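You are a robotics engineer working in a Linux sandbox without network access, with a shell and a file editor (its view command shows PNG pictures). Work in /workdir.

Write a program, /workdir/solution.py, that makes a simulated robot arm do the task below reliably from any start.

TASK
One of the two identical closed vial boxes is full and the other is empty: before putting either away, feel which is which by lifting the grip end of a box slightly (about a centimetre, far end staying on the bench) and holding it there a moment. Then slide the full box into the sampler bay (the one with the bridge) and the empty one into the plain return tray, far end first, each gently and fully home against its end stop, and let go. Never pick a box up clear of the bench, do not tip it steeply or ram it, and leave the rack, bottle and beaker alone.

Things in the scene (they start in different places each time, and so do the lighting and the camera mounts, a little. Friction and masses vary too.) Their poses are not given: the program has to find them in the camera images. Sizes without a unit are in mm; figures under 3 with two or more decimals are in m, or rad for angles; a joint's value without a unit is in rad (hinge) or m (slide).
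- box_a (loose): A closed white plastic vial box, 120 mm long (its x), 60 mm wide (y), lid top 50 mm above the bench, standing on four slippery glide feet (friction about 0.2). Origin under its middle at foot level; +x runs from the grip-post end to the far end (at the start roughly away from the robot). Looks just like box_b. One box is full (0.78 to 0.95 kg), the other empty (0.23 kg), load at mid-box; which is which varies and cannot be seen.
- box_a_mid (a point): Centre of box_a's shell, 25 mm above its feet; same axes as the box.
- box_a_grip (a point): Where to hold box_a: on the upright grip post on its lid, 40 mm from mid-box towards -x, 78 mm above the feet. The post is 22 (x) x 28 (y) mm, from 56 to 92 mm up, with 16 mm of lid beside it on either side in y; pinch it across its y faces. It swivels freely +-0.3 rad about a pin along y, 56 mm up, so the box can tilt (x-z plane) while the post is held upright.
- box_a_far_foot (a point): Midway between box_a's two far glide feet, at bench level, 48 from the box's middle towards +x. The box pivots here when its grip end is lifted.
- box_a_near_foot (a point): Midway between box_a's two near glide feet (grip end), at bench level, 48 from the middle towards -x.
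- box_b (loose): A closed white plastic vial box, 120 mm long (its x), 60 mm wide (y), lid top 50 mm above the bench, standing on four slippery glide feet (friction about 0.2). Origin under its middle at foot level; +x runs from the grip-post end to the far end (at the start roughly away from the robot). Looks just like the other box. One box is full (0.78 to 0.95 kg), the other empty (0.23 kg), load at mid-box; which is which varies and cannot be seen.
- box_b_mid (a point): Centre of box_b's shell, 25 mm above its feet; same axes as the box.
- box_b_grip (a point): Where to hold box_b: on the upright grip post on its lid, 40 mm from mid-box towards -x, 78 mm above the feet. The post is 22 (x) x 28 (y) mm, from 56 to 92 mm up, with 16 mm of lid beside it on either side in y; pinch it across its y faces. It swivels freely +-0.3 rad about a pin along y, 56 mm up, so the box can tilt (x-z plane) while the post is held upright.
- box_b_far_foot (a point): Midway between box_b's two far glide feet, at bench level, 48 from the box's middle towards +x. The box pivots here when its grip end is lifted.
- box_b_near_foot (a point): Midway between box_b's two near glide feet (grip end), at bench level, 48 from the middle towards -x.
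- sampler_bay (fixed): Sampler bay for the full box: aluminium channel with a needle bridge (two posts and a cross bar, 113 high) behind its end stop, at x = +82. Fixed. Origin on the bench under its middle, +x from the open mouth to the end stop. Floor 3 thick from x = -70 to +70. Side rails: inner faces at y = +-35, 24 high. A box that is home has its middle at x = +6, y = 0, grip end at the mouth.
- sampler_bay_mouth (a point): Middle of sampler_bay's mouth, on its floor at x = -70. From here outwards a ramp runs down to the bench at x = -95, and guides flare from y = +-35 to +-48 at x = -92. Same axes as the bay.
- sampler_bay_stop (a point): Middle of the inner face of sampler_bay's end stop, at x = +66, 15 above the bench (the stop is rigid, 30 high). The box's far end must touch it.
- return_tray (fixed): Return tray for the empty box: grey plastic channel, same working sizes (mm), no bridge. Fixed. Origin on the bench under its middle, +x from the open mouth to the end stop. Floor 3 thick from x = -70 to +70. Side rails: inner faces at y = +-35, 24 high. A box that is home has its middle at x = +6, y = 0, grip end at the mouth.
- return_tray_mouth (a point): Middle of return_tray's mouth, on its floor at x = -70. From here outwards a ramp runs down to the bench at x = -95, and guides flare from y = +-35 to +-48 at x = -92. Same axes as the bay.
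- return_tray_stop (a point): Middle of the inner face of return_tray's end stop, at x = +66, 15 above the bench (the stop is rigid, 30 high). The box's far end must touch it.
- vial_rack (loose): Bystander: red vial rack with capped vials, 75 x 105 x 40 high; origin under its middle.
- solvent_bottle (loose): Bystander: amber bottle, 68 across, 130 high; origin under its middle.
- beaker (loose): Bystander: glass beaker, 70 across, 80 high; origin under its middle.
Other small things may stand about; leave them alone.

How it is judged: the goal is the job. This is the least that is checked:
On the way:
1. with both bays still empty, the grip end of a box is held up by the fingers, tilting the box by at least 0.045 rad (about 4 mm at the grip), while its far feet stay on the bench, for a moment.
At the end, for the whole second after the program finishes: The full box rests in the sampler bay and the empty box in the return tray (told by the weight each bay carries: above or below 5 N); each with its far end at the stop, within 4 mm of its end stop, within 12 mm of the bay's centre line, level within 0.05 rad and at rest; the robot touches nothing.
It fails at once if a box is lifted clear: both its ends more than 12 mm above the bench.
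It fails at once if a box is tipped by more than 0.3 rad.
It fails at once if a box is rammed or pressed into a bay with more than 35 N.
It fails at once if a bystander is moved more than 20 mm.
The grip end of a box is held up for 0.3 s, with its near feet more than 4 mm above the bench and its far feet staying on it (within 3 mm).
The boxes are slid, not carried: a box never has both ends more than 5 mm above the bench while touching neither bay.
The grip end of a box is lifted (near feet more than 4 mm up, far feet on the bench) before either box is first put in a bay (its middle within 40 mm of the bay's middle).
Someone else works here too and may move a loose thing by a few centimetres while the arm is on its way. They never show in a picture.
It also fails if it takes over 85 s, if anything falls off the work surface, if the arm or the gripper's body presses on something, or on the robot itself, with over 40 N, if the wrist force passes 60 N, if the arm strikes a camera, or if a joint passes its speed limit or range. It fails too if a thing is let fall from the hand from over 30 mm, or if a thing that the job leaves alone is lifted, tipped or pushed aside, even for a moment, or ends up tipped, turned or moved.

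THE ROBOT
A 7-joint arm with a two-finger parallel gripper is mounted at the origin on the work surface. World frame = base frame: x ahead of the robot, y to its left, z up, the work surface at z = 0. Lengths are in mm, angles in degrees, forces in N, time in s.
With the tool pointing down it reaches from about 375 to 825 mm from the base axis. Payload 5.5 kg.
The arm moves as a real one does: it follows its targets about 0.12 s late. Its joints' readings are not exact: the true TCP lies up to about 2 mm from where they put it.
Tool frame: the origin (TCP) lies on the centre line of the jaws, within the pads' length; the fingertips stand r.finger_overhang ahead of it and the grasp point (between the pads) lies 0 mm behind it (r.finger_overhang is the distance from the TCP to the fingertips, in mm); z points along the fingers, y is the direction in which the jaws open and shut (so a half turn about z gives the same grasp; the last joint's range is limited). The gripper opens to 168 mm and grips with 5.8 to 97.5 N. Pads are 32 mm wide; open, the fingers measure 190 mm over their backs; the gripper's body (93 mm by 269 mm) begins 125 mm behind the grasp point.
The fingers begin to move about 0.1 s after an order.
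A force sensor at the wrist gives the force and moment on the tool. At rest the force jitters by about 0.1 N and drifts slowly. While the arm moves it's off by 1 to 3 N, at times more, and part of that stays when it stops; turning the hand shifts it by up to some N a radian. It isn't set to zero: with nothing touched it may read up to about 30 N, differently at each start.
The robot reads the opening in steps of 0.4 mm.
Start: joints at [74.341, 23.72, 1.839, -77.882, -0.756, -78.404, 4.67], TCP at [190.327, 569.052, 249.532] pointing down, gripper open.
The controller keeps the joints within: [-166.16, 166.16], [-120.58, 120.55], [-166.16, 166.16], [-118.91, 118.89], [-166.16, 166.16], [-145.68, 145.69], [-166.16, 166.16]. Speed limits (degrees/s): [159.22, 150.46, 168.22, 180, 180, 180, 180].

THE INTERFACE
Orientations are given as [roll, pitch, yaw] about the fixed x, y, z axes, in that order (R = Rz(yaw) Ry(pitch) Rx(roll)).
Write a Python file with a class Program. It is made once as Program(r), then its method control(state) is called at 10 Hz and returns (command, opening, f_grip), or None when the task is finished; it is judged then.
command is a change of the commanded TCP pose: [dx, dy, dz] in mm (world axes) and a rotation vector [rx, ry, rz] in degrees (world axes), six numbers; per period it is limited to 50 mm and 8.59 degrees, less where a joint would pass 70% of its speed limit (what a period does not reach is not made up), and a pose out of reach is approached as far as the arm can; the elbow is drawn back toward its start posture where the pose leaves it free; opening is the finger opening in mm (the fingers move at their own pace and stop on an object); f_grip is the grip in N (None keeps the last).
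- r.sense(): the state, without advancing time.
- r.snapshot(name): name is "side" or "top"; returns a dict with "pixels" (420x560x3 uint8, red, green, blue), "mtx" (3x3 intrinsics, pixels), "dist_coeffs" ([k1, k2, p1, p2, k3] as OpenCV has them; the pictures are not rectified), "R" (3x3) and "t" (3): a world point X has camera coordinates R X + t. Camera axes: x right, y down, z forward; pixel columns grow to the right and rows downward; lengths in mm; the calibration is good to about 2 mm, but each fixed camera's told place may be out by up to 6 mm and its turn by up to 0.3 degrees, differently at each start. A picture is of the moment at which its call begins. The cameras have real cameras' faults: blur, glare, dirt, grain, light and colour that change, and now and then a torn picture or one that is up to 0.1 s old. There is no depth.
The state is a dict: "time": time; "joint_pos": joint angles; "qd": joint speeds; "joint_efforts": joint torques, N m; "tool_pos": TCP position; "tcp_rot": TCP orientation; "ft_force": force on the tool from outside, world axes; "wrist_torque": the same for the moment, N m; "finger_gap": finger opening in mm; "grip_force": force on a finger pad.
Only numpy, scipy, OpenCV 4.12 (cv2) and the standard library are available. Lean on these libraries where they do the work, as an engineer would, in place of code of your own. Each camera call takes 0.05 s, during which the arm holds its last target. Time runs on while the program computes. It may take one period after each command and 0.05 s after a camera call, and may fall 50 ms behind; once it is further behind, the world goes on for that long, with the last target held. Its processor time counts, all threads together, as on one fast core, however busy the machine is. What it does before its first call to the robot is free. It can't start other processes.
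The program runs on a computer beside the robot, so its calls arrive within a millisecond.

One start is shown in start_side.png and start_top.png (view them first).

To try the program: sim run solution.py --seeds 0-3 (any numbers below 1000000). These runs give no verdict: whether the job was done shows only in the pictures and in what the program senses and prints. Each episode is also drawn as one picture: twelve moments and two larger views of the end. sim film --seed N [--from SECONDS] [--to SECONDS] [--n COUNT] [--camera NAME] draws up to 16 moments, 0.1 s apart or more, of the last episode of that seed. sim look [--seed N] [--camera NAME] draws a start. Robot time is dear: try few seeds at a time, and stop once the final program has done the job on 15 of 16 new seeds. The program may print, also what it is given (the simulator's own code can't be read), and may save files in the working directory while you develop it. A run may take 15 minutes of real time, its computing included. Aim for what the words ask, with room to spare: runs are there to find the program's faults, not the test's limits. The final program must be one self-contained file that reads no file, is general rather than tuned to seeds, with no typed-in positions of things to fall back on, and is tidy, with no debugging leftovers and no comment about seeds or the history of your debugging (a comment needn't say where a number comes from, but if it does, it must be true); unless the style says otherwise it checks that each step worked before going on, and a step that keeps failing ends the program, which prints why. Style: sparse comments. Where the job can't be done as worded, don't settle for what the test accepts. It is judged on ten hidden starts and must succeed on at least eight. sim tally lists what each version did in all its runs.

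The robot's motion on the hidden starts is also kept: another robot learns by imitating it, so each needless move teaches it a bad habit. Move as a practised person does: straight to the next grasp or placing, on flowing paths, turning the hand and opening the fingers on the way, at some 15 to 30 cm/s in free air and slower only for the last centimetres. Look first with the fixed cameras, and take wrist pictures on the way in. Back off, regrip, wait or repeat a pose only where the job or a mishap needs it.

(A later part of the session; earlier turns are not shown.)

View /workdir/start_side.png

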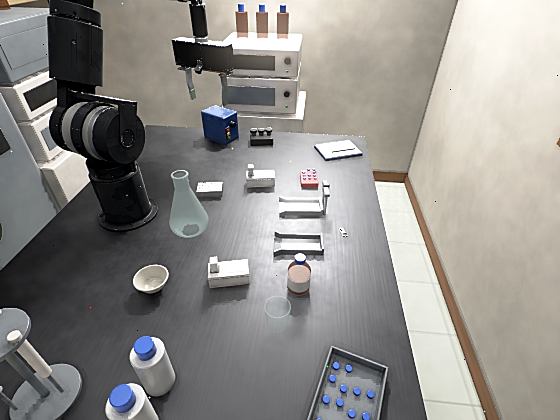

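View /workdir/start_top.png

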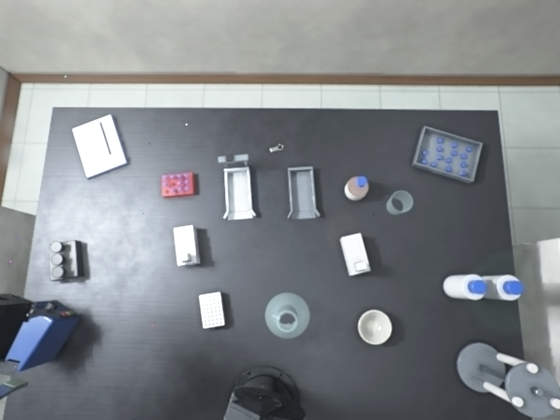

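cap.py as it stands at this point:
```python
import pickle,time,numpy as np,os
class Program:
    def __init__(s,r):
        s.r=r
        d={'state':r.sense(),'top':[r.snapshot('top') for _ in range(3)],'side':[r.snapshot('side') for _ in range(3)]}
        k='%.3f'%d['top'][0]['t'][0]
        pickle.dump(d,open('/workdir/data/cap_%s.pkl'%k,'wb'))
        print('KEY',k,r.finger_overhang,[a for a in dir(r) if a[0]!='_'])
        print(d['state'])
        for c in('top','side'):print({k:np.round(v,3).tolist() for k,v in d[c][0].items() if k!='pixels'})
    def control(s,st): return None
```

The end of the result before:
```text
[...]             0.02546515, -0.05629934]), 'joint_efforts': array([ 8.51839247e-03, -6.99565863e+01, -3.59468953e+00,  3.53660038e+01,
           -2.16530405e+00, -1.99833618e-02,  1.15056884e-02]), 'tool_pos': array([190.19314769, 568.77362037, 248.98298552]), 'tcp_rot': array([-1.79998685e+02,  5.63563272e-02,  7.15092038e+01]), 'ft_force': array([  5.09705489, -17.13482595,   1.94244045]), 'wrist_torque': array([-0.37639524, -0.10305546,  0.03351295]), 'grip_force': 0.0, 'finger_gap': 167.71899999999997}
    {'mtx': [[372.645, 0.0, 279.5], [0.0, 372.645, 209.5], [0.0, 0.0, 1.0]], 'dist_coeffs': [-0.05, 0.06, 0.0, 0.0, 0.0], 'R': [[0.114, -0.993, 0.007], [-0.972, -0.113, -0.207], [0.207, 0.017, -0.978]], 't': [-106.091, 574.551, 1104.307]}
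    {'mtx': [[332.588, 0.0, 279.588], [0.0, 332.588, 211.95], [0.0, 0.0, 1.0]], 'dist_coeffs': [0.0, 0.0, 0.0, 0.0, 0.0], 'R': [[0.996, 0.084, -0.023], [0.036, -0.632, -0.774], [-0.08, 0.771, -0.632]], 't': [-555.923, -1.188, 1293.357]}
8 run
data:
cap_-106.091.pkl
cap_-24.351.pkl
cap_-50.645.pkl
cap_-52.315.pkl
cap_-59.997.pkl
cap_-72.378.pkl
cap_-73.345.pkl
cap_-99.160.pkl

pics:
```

```bash
cd /workdir/data; i=0; for k in -59.997 -24.351 -72.378 -50.645 -99.160 -52.315 -73.345 -106.091; do mv cap_$k.pkl s$i.pkl; i=$((i+1)); done; cd ..; ls pics
cat > v.py <<'E'
import pickle,cv2,numpy as np
D=[pickle.load(open(f'data/s{i}.pkl','rb')) for i in range(8)]
def grid(ims,n): return np.vstack([np.hstack(ims[i:i+n]) for i in range(0,len(ims),n)])
cv2.imwrite('a.png',grid([cv2.resize(d['top'][0]['pixels'][110:370,110:450,::-1],None,fx=2,fy=2,interpolation=cv2.INTER_CUBIC) for d in D+D[:1]],3))
cv2.imwrite('b.png',grid([cv2.resize(d['side'][0]['pixels'][130:340,150:390,::-1],None,fx=2.7,fy=2.7,interpolation=cv2.INTER_CUBIC) for d in D+D[:1]],3))
E
python3 v.py
```

View /workdir/a.png

View /workdir/b.png

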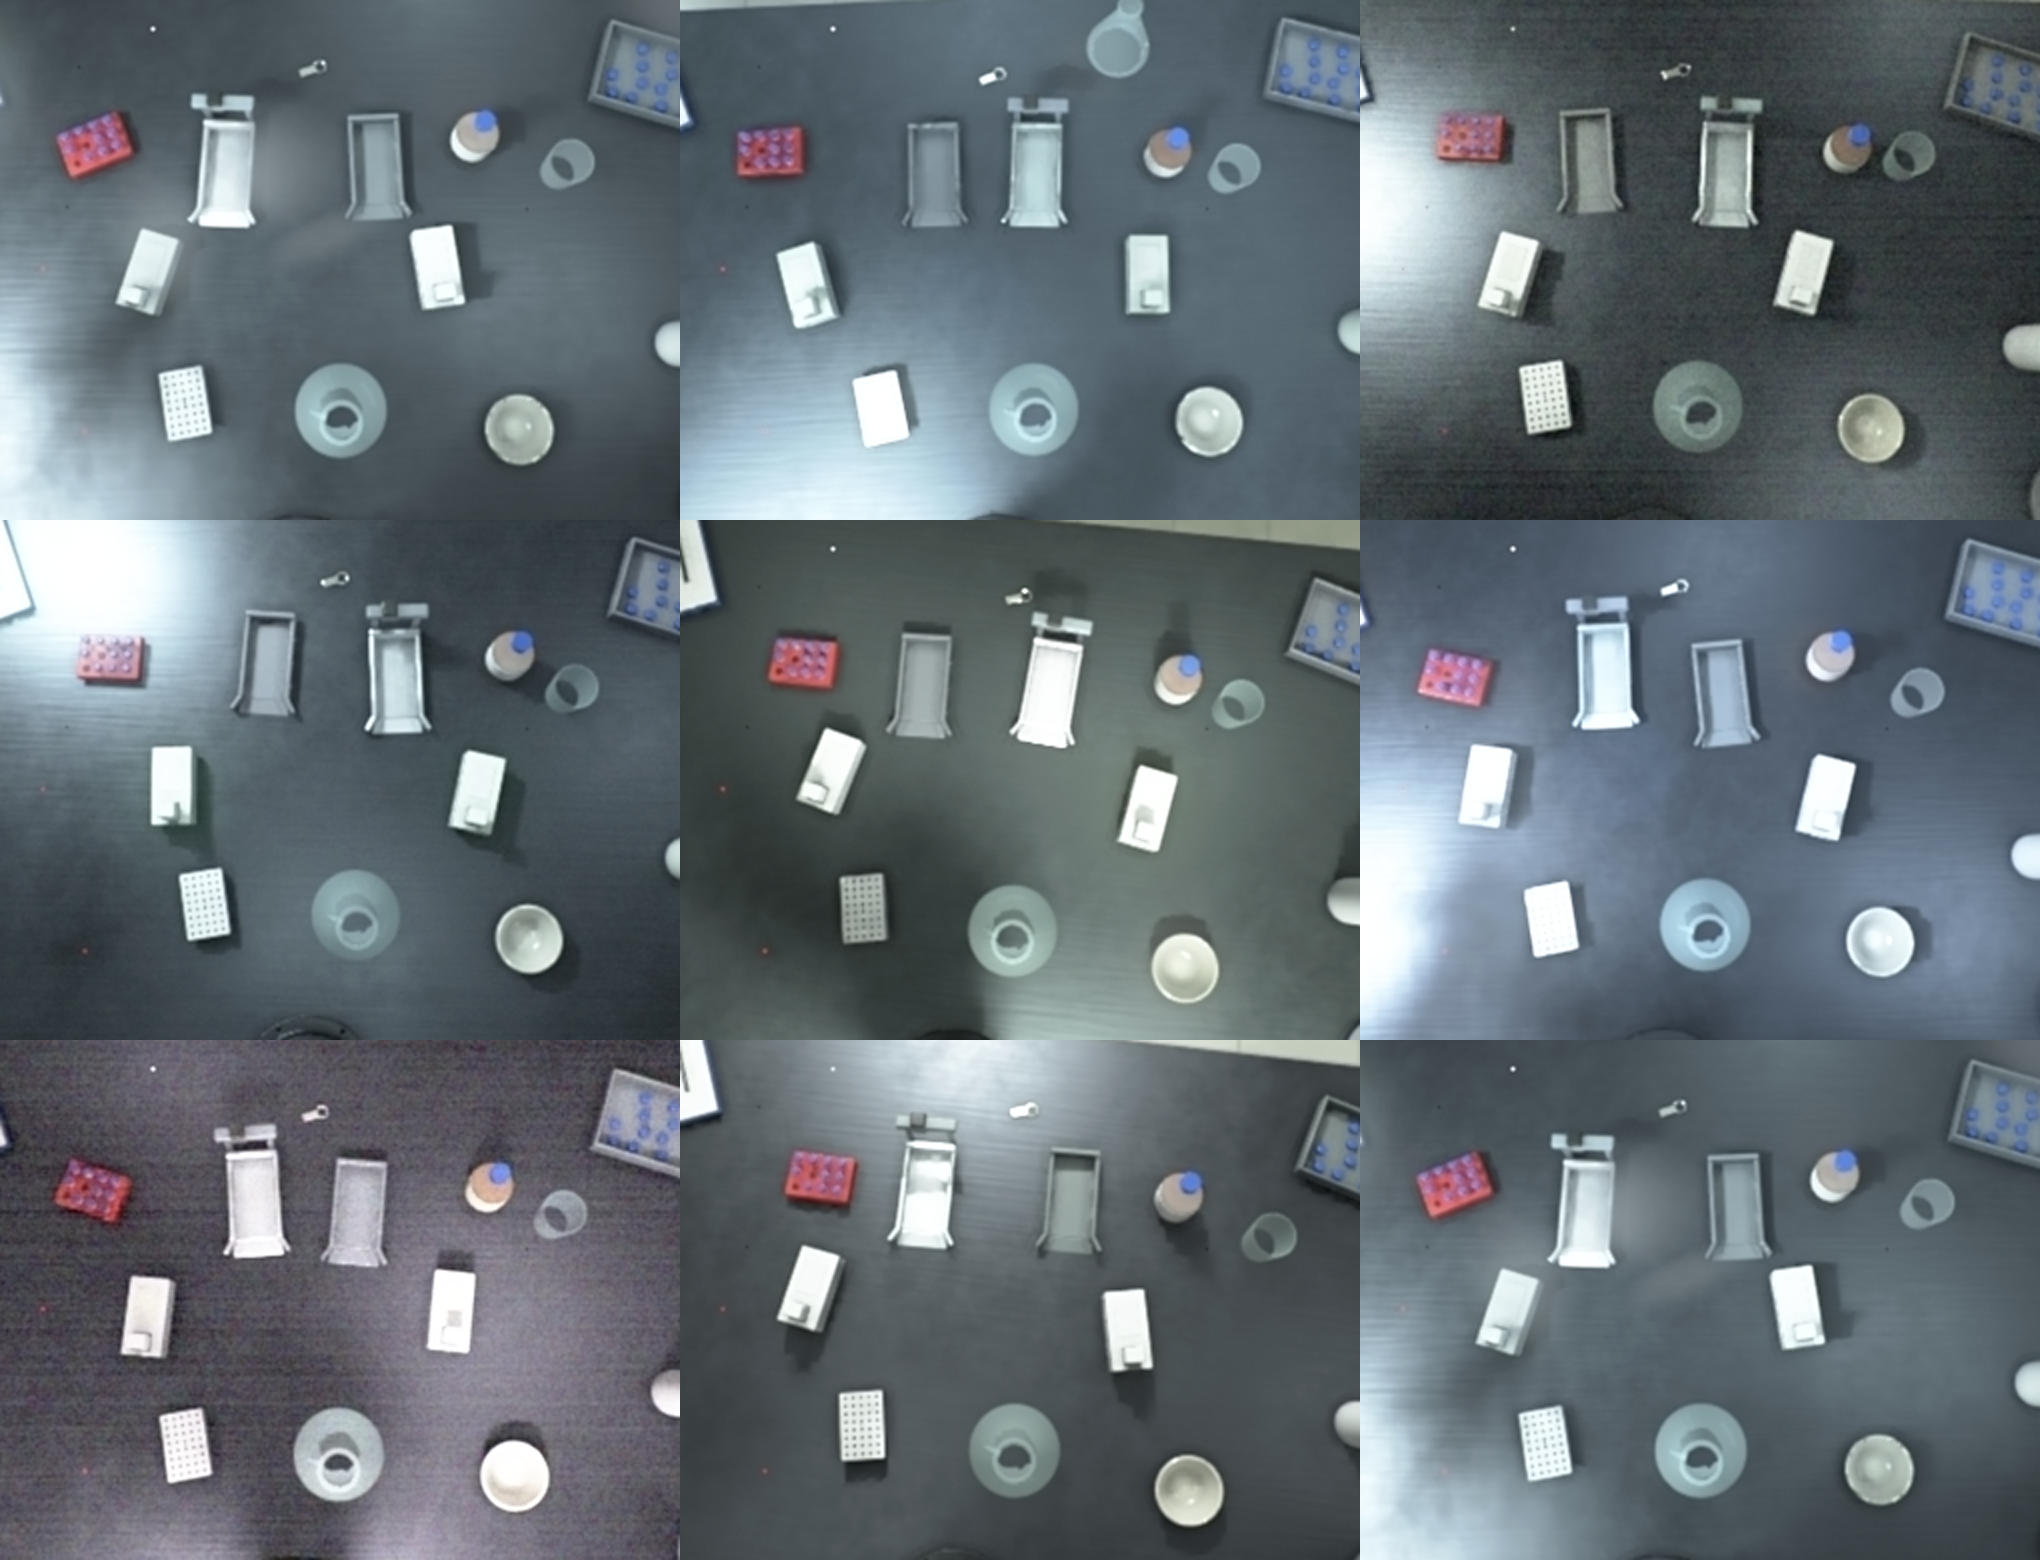

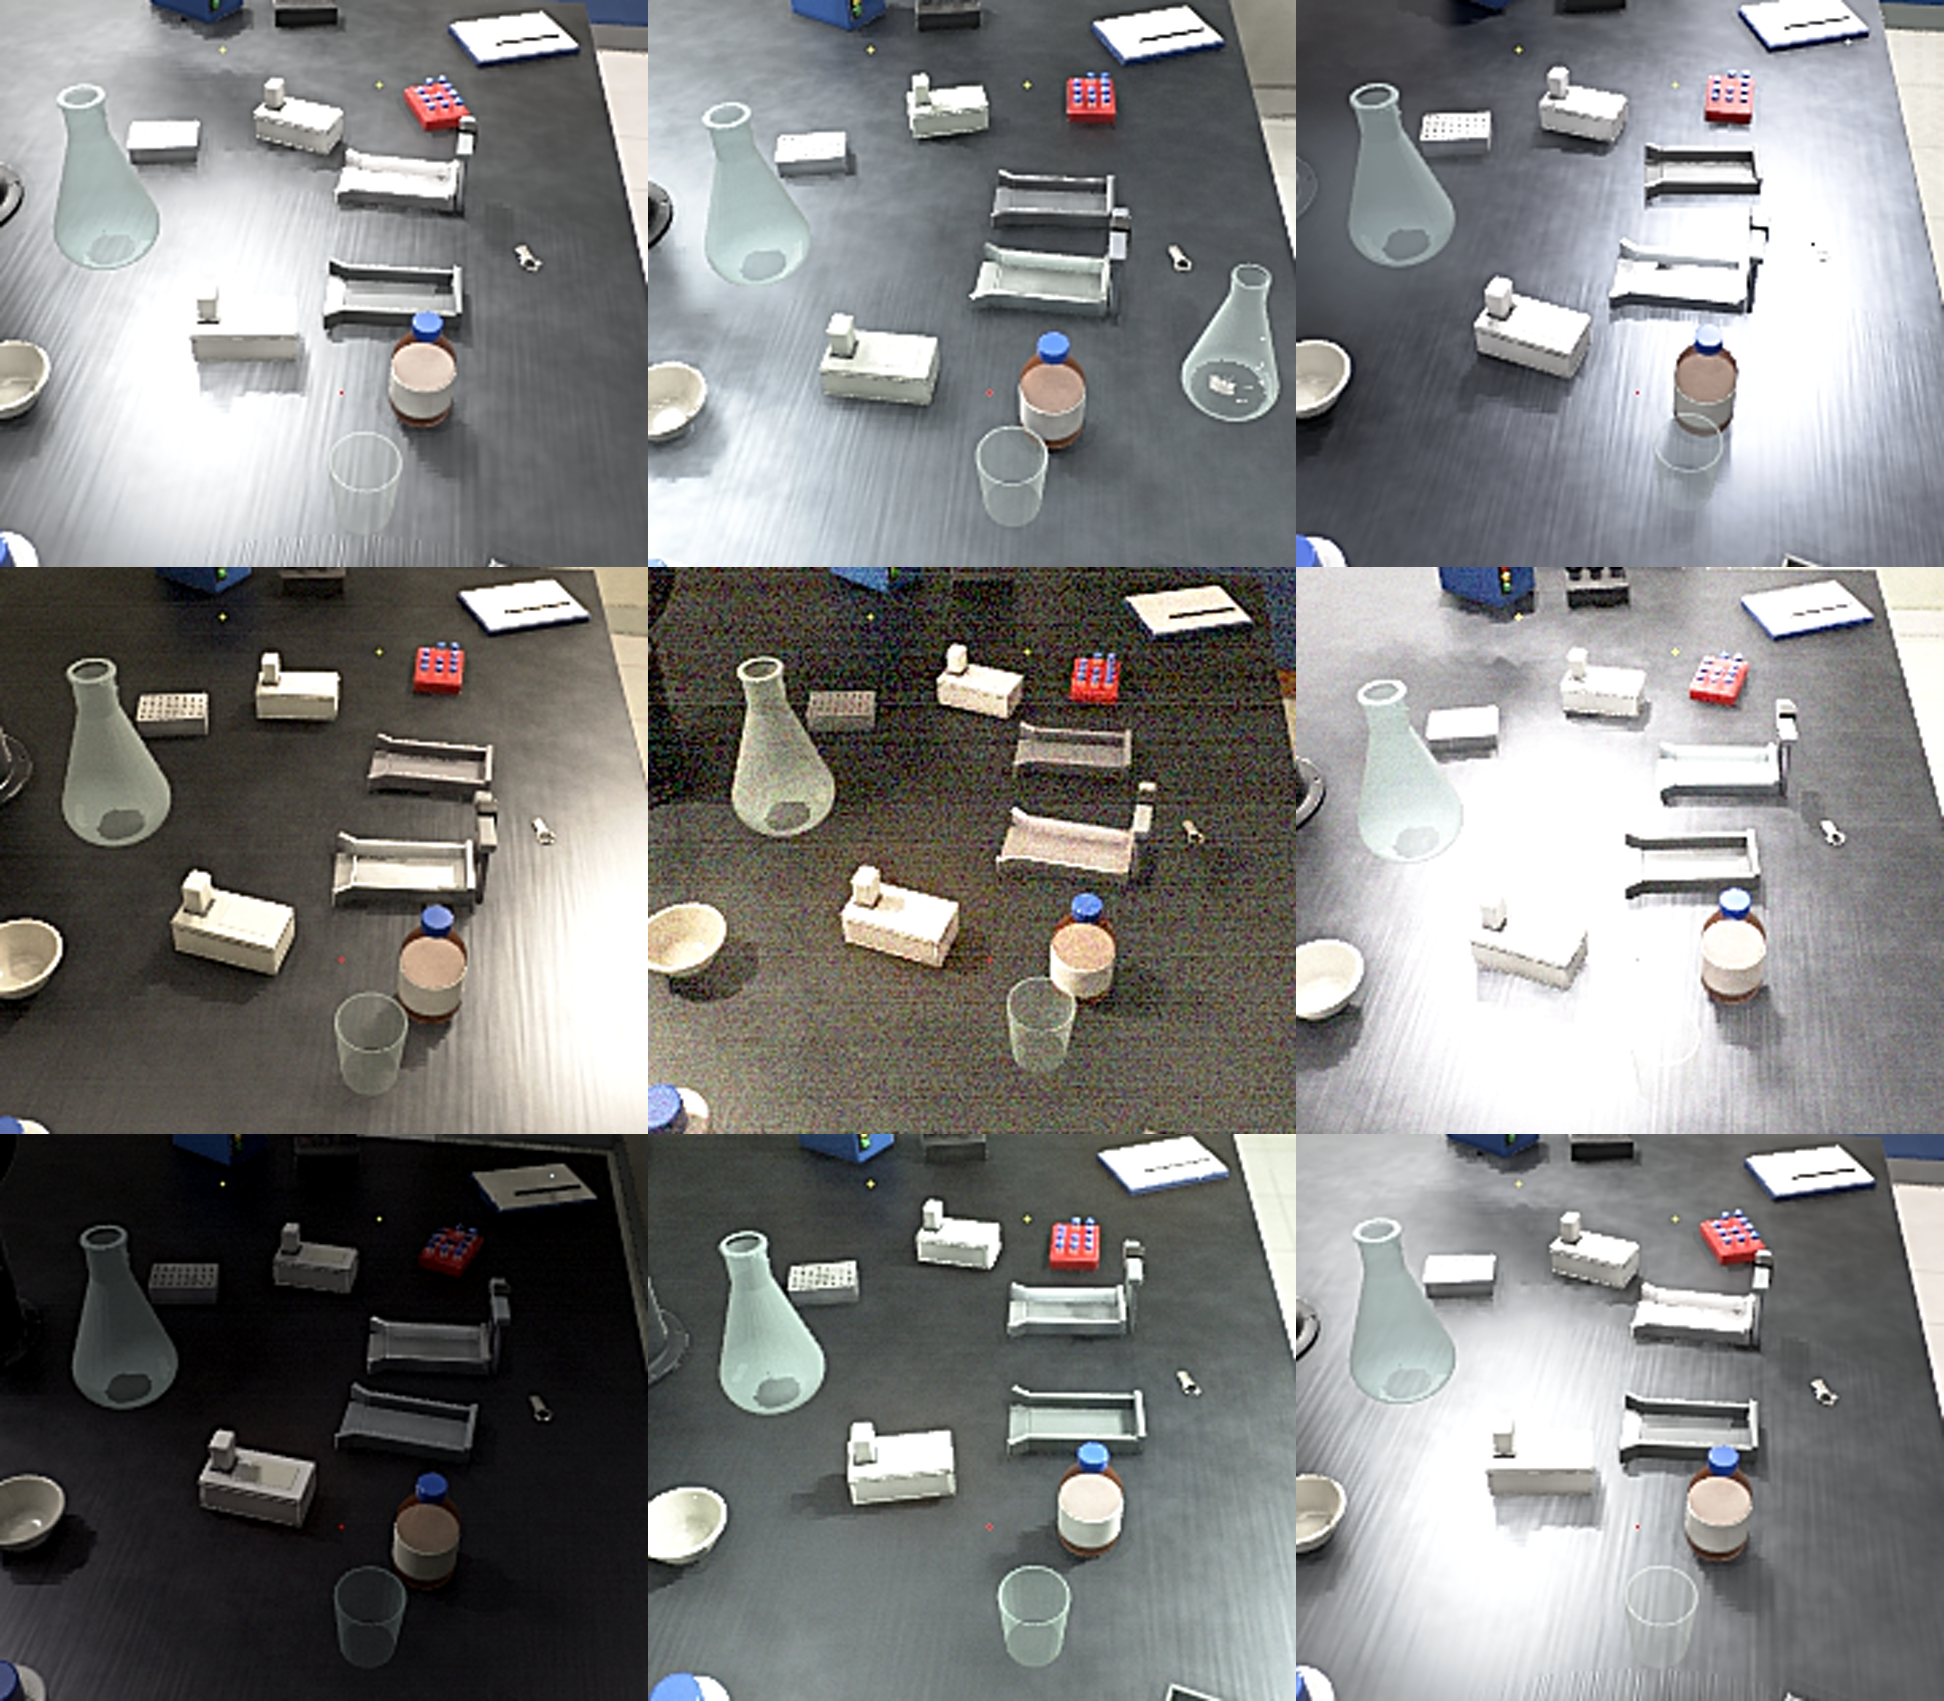

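```bash
cd /workdir; cat > v.py <<'E'
import pickle,cv2,numpy as np
D=[pickle.load(open(f'data/s{i}.pkl','rb')) for i in range(8)]
def grid(ims,n): return np.vstack([np.hstack(ims[i:i+n]) for i in range(0,len(ims),n)])
def rect(s,z,x0=900,x1=150,y0=500,y1=-500,k=1):
    X,Y=np.meshgrid(np.arange(x0,x1,-k),np.arange(y0,y1,-k),indexing='ij')
    P=np.stack([X,Y,X*0+z],-1).reshape(-1,3).astype(float)
    uv=cv2.projectPoints(P,cv2.Rodrigues(np.array(s['R']))[0],np.array(s['t']),np.array(s['mtx']),np.array(s['dist_coeffs']))[0].reshape(*X.shape,2).astype('f')
    im=cv2.remap(s['pixels'][...,::-1].copy(),uv,None,cv2.INTER_CUBIC)
    for x in range(200,900,100): im[int((x0-x)/k),::4]=(0,255,255); cv2.putText(im,str(x),(0,int((x0-x)/k)),0,.5,(0,255,255))
    for y in range(-400,500,100): im[::4,int((y0-y)/k)]=(0,255,255); cv2.putText(im,str(y),(int((y0-y)/k),15),0,.5,(0,255,255))
    return im
cv2.imwrite('a.png',grid([rect(D[i]['top'][0],24) for i in (0,1,3,7)],2))
ims=[cv2.resize(np.mean([s['pixels'] for s in D[i]['top']],0).astype('u1')[145:285,175:375,::-1],None,fx=5,fy=5,interpolation=cv2.INTER_CUBIC) for i in (1,3)]
ims+=[cv2.resize(np.mean([s['pixels'] for s in D[i]['side']],0).astype('u1')[150:290,180:380,::-1],None,fx=5,fy=5,interpolation=cv2.INTER_CUBIC) for i in (1,3)]
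cv2.imwrite('b.png',grid(ims,2))
for c in('top','side'):
  for d in D[:3]: s=d[c][0];print(c,-np.array(s['R']).T@s['t'])
E
python3 v.py
```

View /workdir/a.png

View /workdir/b.png

```text
top [ 362.77390798  -60.63035551 1195.05409791]
top [ 345.26788561  -50.05780725 1216.11349615]
top [ 356.69728076  -33.10250033 1221.42289741]
side [ 675.53986094 -946.2451561   783.67001808]
side [ 675.10655759 -931.91624907  798.08836506]
side [ 671.38000126 -927.98500447  819.84501296]
```

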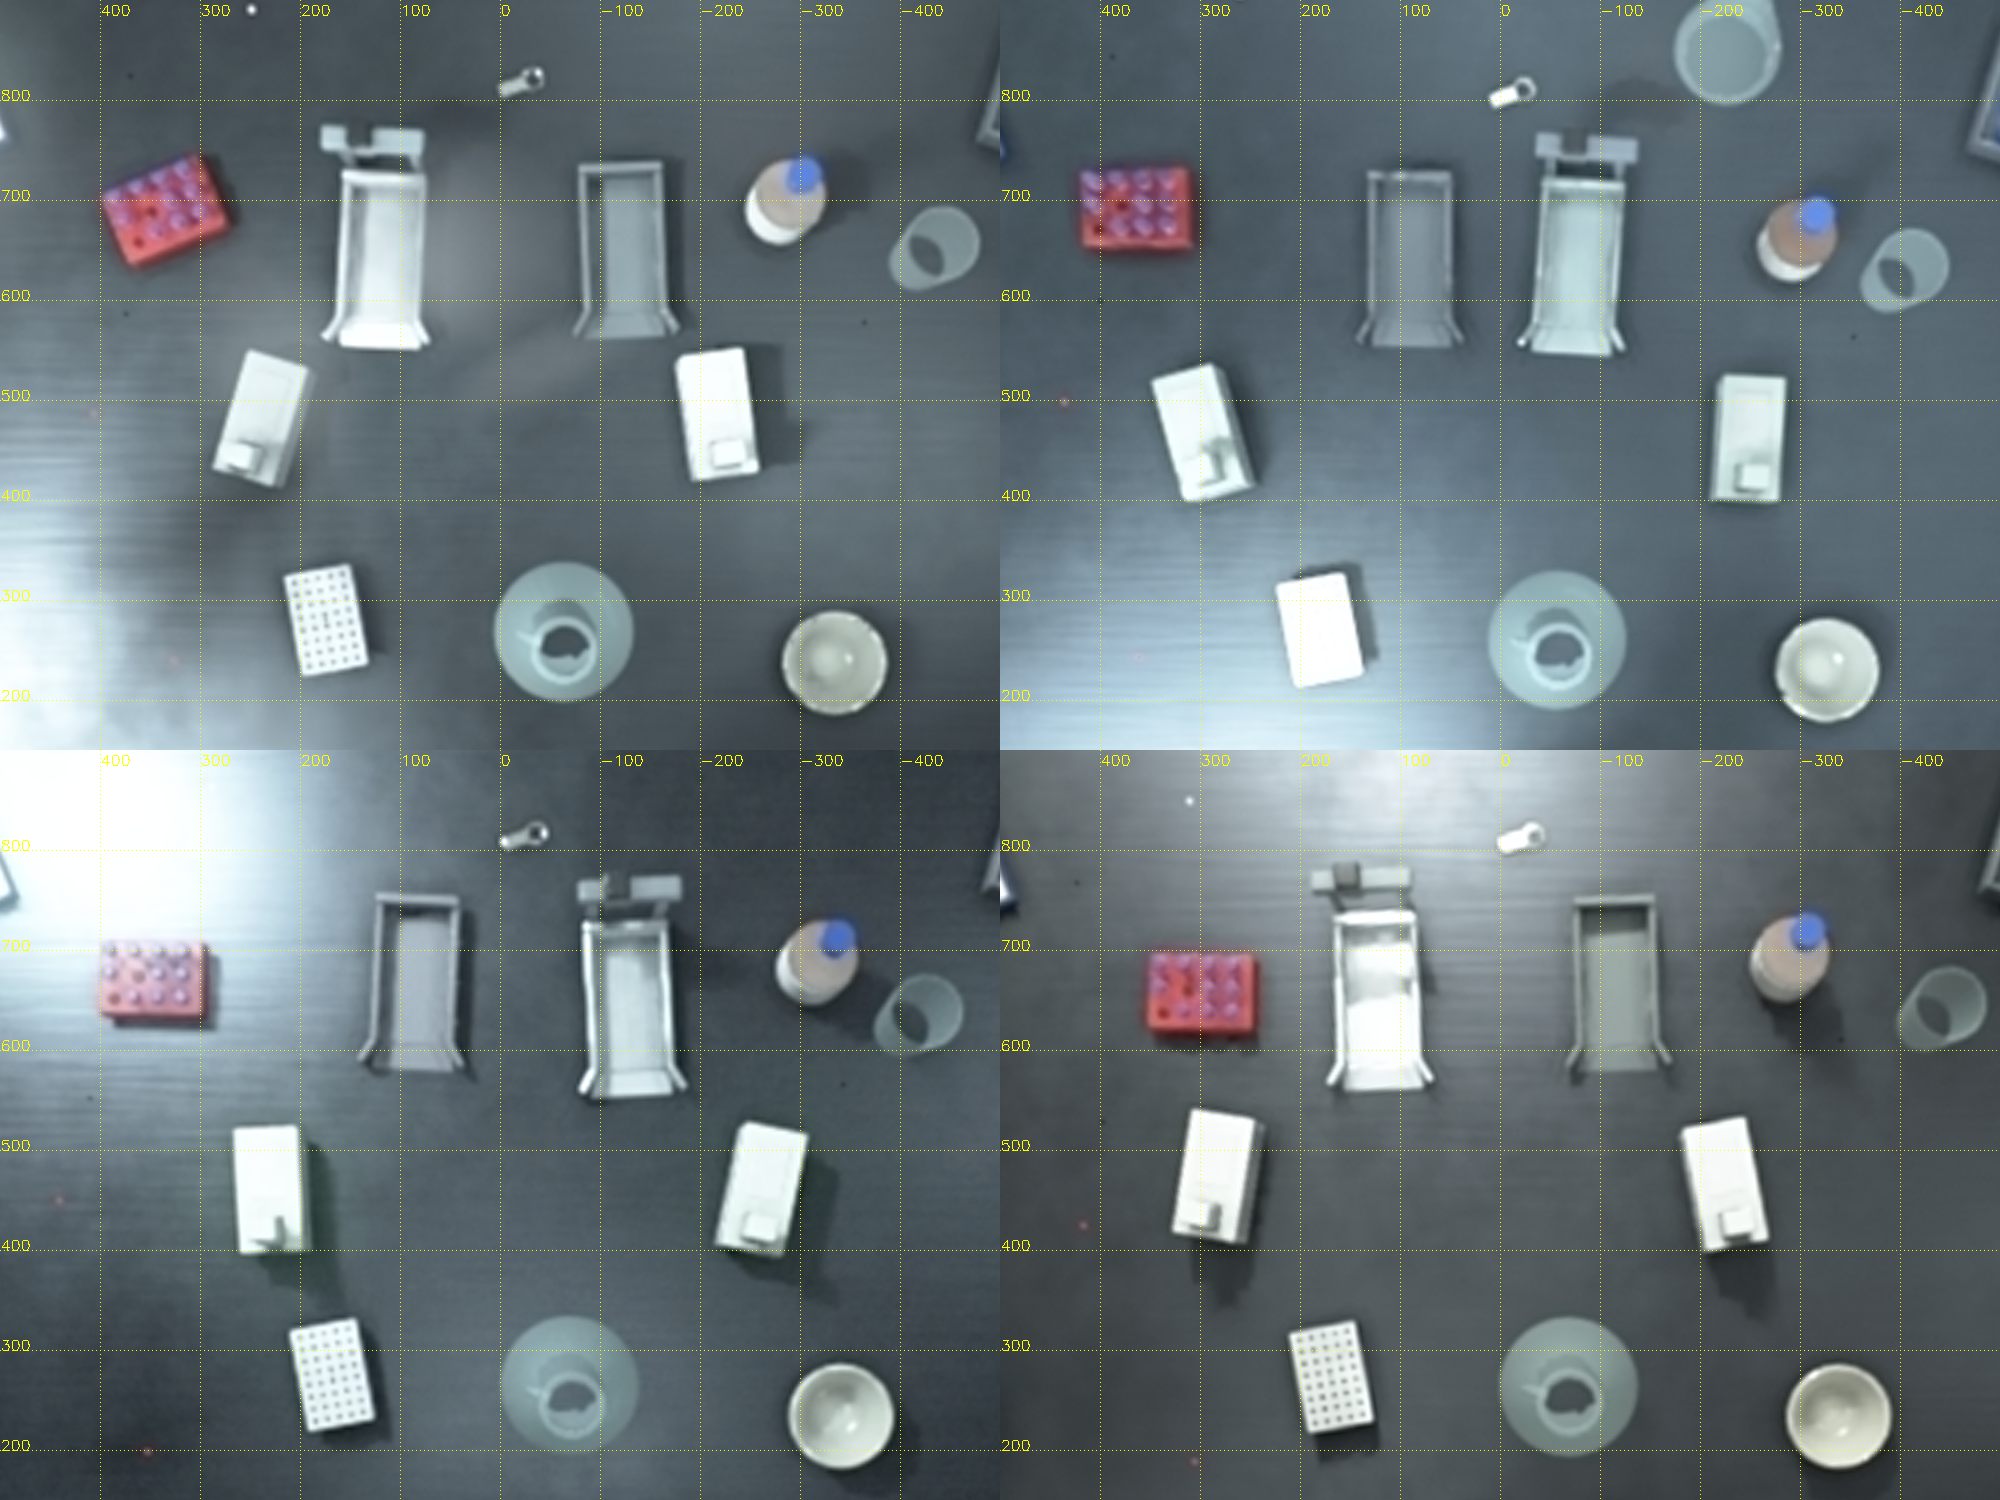

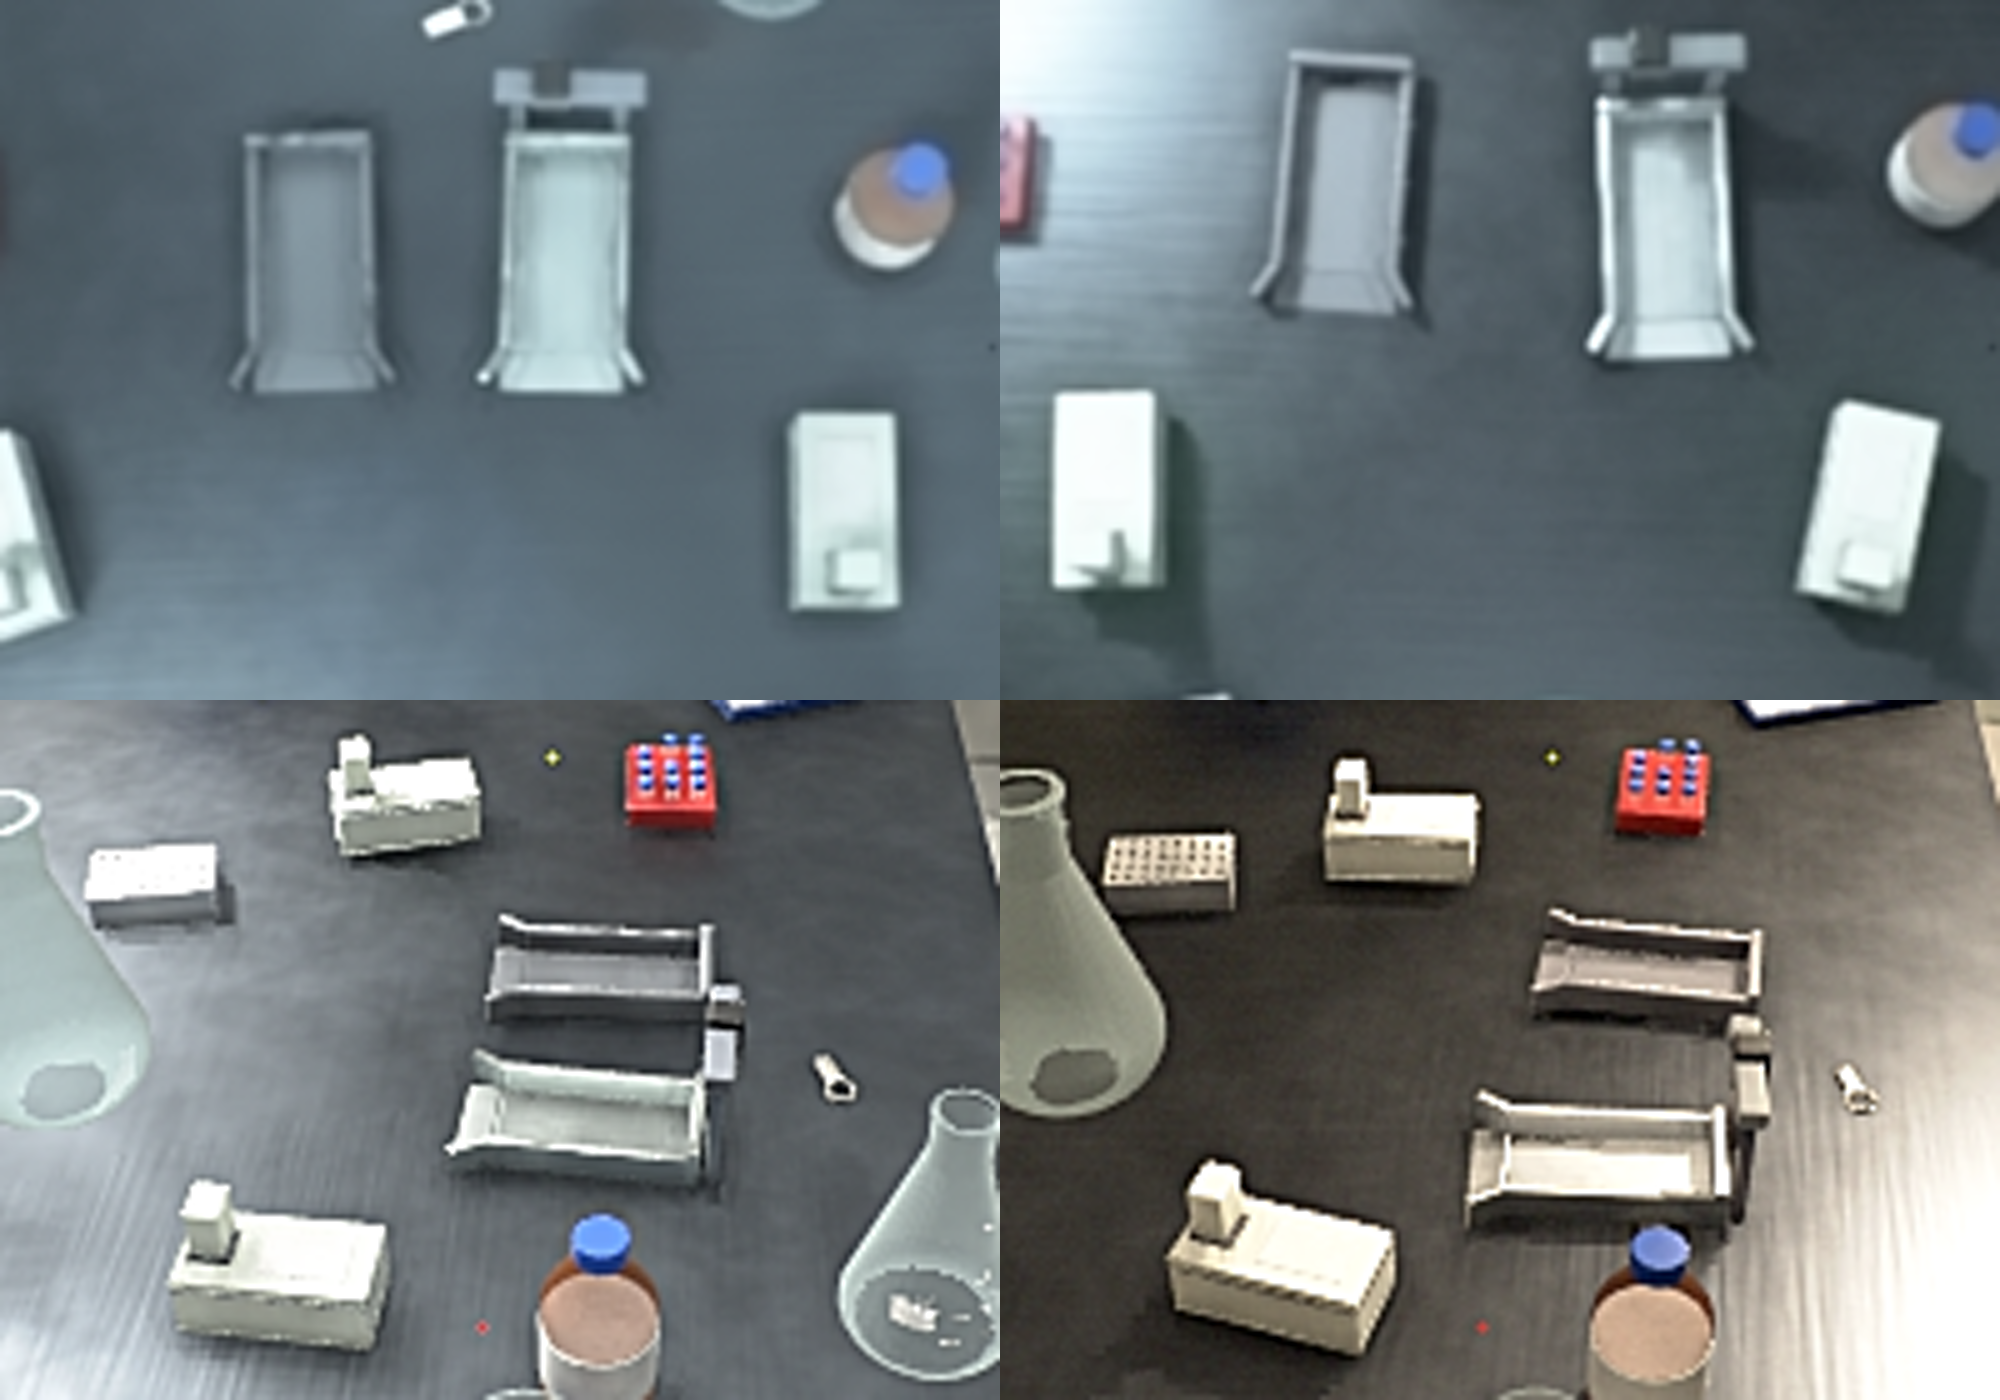

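```bash
cd /workdir; sim run cap.py --seeds 8-31 | awk '/^seed/{s=$2;sub(":","",s)} /KEY/{print "mv data/cap_"$2".pkl data/s"s".pkl"}' | sh; ls data | wc -l
cat > v.py <<'E'
import pickle,cv2,numpy as np
D=[pickle.load(open(f'data/s{i}.pkl','rb')) for i in range(8,32)]
def grid(ims,n): return np.vstack([np.hstack(ims[i:i+n]) for i in range(0,len(ims),n)])
cv2.imwrite('a.png',grid([d['top'][0]['pixels'][110:370,110:450,::-1] for d in D],6))
cv2.imwrite('b.png',grid([cv2.resize(d['side'][0]['pixels'][130:340,150:390,::-1],None,fx=1.4,fy=1.4) for d in D],6))
for i,d in enumerate(D):
  print(i+8,[[ (round(float(np.abs(cv2.blur(d[c][k]['pixels'].astype('f')-d[c][(k+1)%3]['pixels'],(3,3))).mean()),1)) for k in range(3)] for c in('top','side')], np.abs(np.array(d['top'][0]['t'])-d['top'][1]['t']).max())
E
python3 v.py
```

View /workdir/a.png

View /workdir/b.png

```text
32
8 [[8.2, 9.2, 4.6], [0.8, 0.9, 0.8]] 0.0
9 [[3.6, 7.0, 6.5], [2.0, 1.5, 1.2]] 0.0
10 [[2.0, 0.7, 2.2], [13.1, 10.2, 7.1]] 0.0
11 [[23.5, 30.0, 17.2], [36.3, 27.6, 19.2]] 0.0
12 [[11.8, 15.7, 3.9], [16.5, 12.4, 10.1]] 0.0
13 [[2.0, 3.4, 3.5], [0.4, 0.3, 0.2]] 0.0
14 [[14.9, 19.8, 12.4], [1.7, 1.5, 1.2]] 0.0
15 [[2.4, 3.3, 5.6], [3.6, 2.7, 2.0]] 0.0
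16 [[5.2, 2.6, 6.4], [1.4, 1.3, 1.4]] 0.0
17 [[4.8, 6.1, 3.5], [6.0, 5.7, 5.5]] 0.0
18 [[2.6, 6.9, 9.5], [1.0, 1.0, 1.0]] 0.0
19 [[5.3, 0.2, 5.3], [0.1, 0.1, 0.1]] 0.0
20 [[26.3, 34.7, 18.0], [0.1, 0.1, 0.1]] 0.0
21 [[1.0, 5.6, 5.6], [5.5, 5.4, 5.5]] 0.0
22 [[17.3, 23.8, 12.8], [1.3, 1.0, 0.8]] 0.0
23 [[3.5, 0.2, 3.5], [3.3, 2.7, 2.2]] 0.0
24 [[6.0, 0.2, 6.0], [7.3, 5.5, 3.9]] 0.0
25 [[4.4, 2.4, 5.0], [14.5, 11.6, 8.5]] 0.0
26 [[3.5, 0.4, 3.6], [1.7, 1.3, 0.9]] 0.0
27 [[6.3, 8.0, 3.2], [8.2, 6.7, 4.8]] 0.0
28 [[3.7, 4.9, 1.2], [1.6, 1.2, 1.0]] 0.0
29 [[2.0, 2.2, 0.3], [15.3, 11.0, 9.4]] 0.0
30 [[7.4, 9.7, 6.1], [0.1, 0.1, 0.1]] 0.0
31 [[9.1, 9.1, 2.9], [0.1, 0.1, 0.1]] 0.0
```

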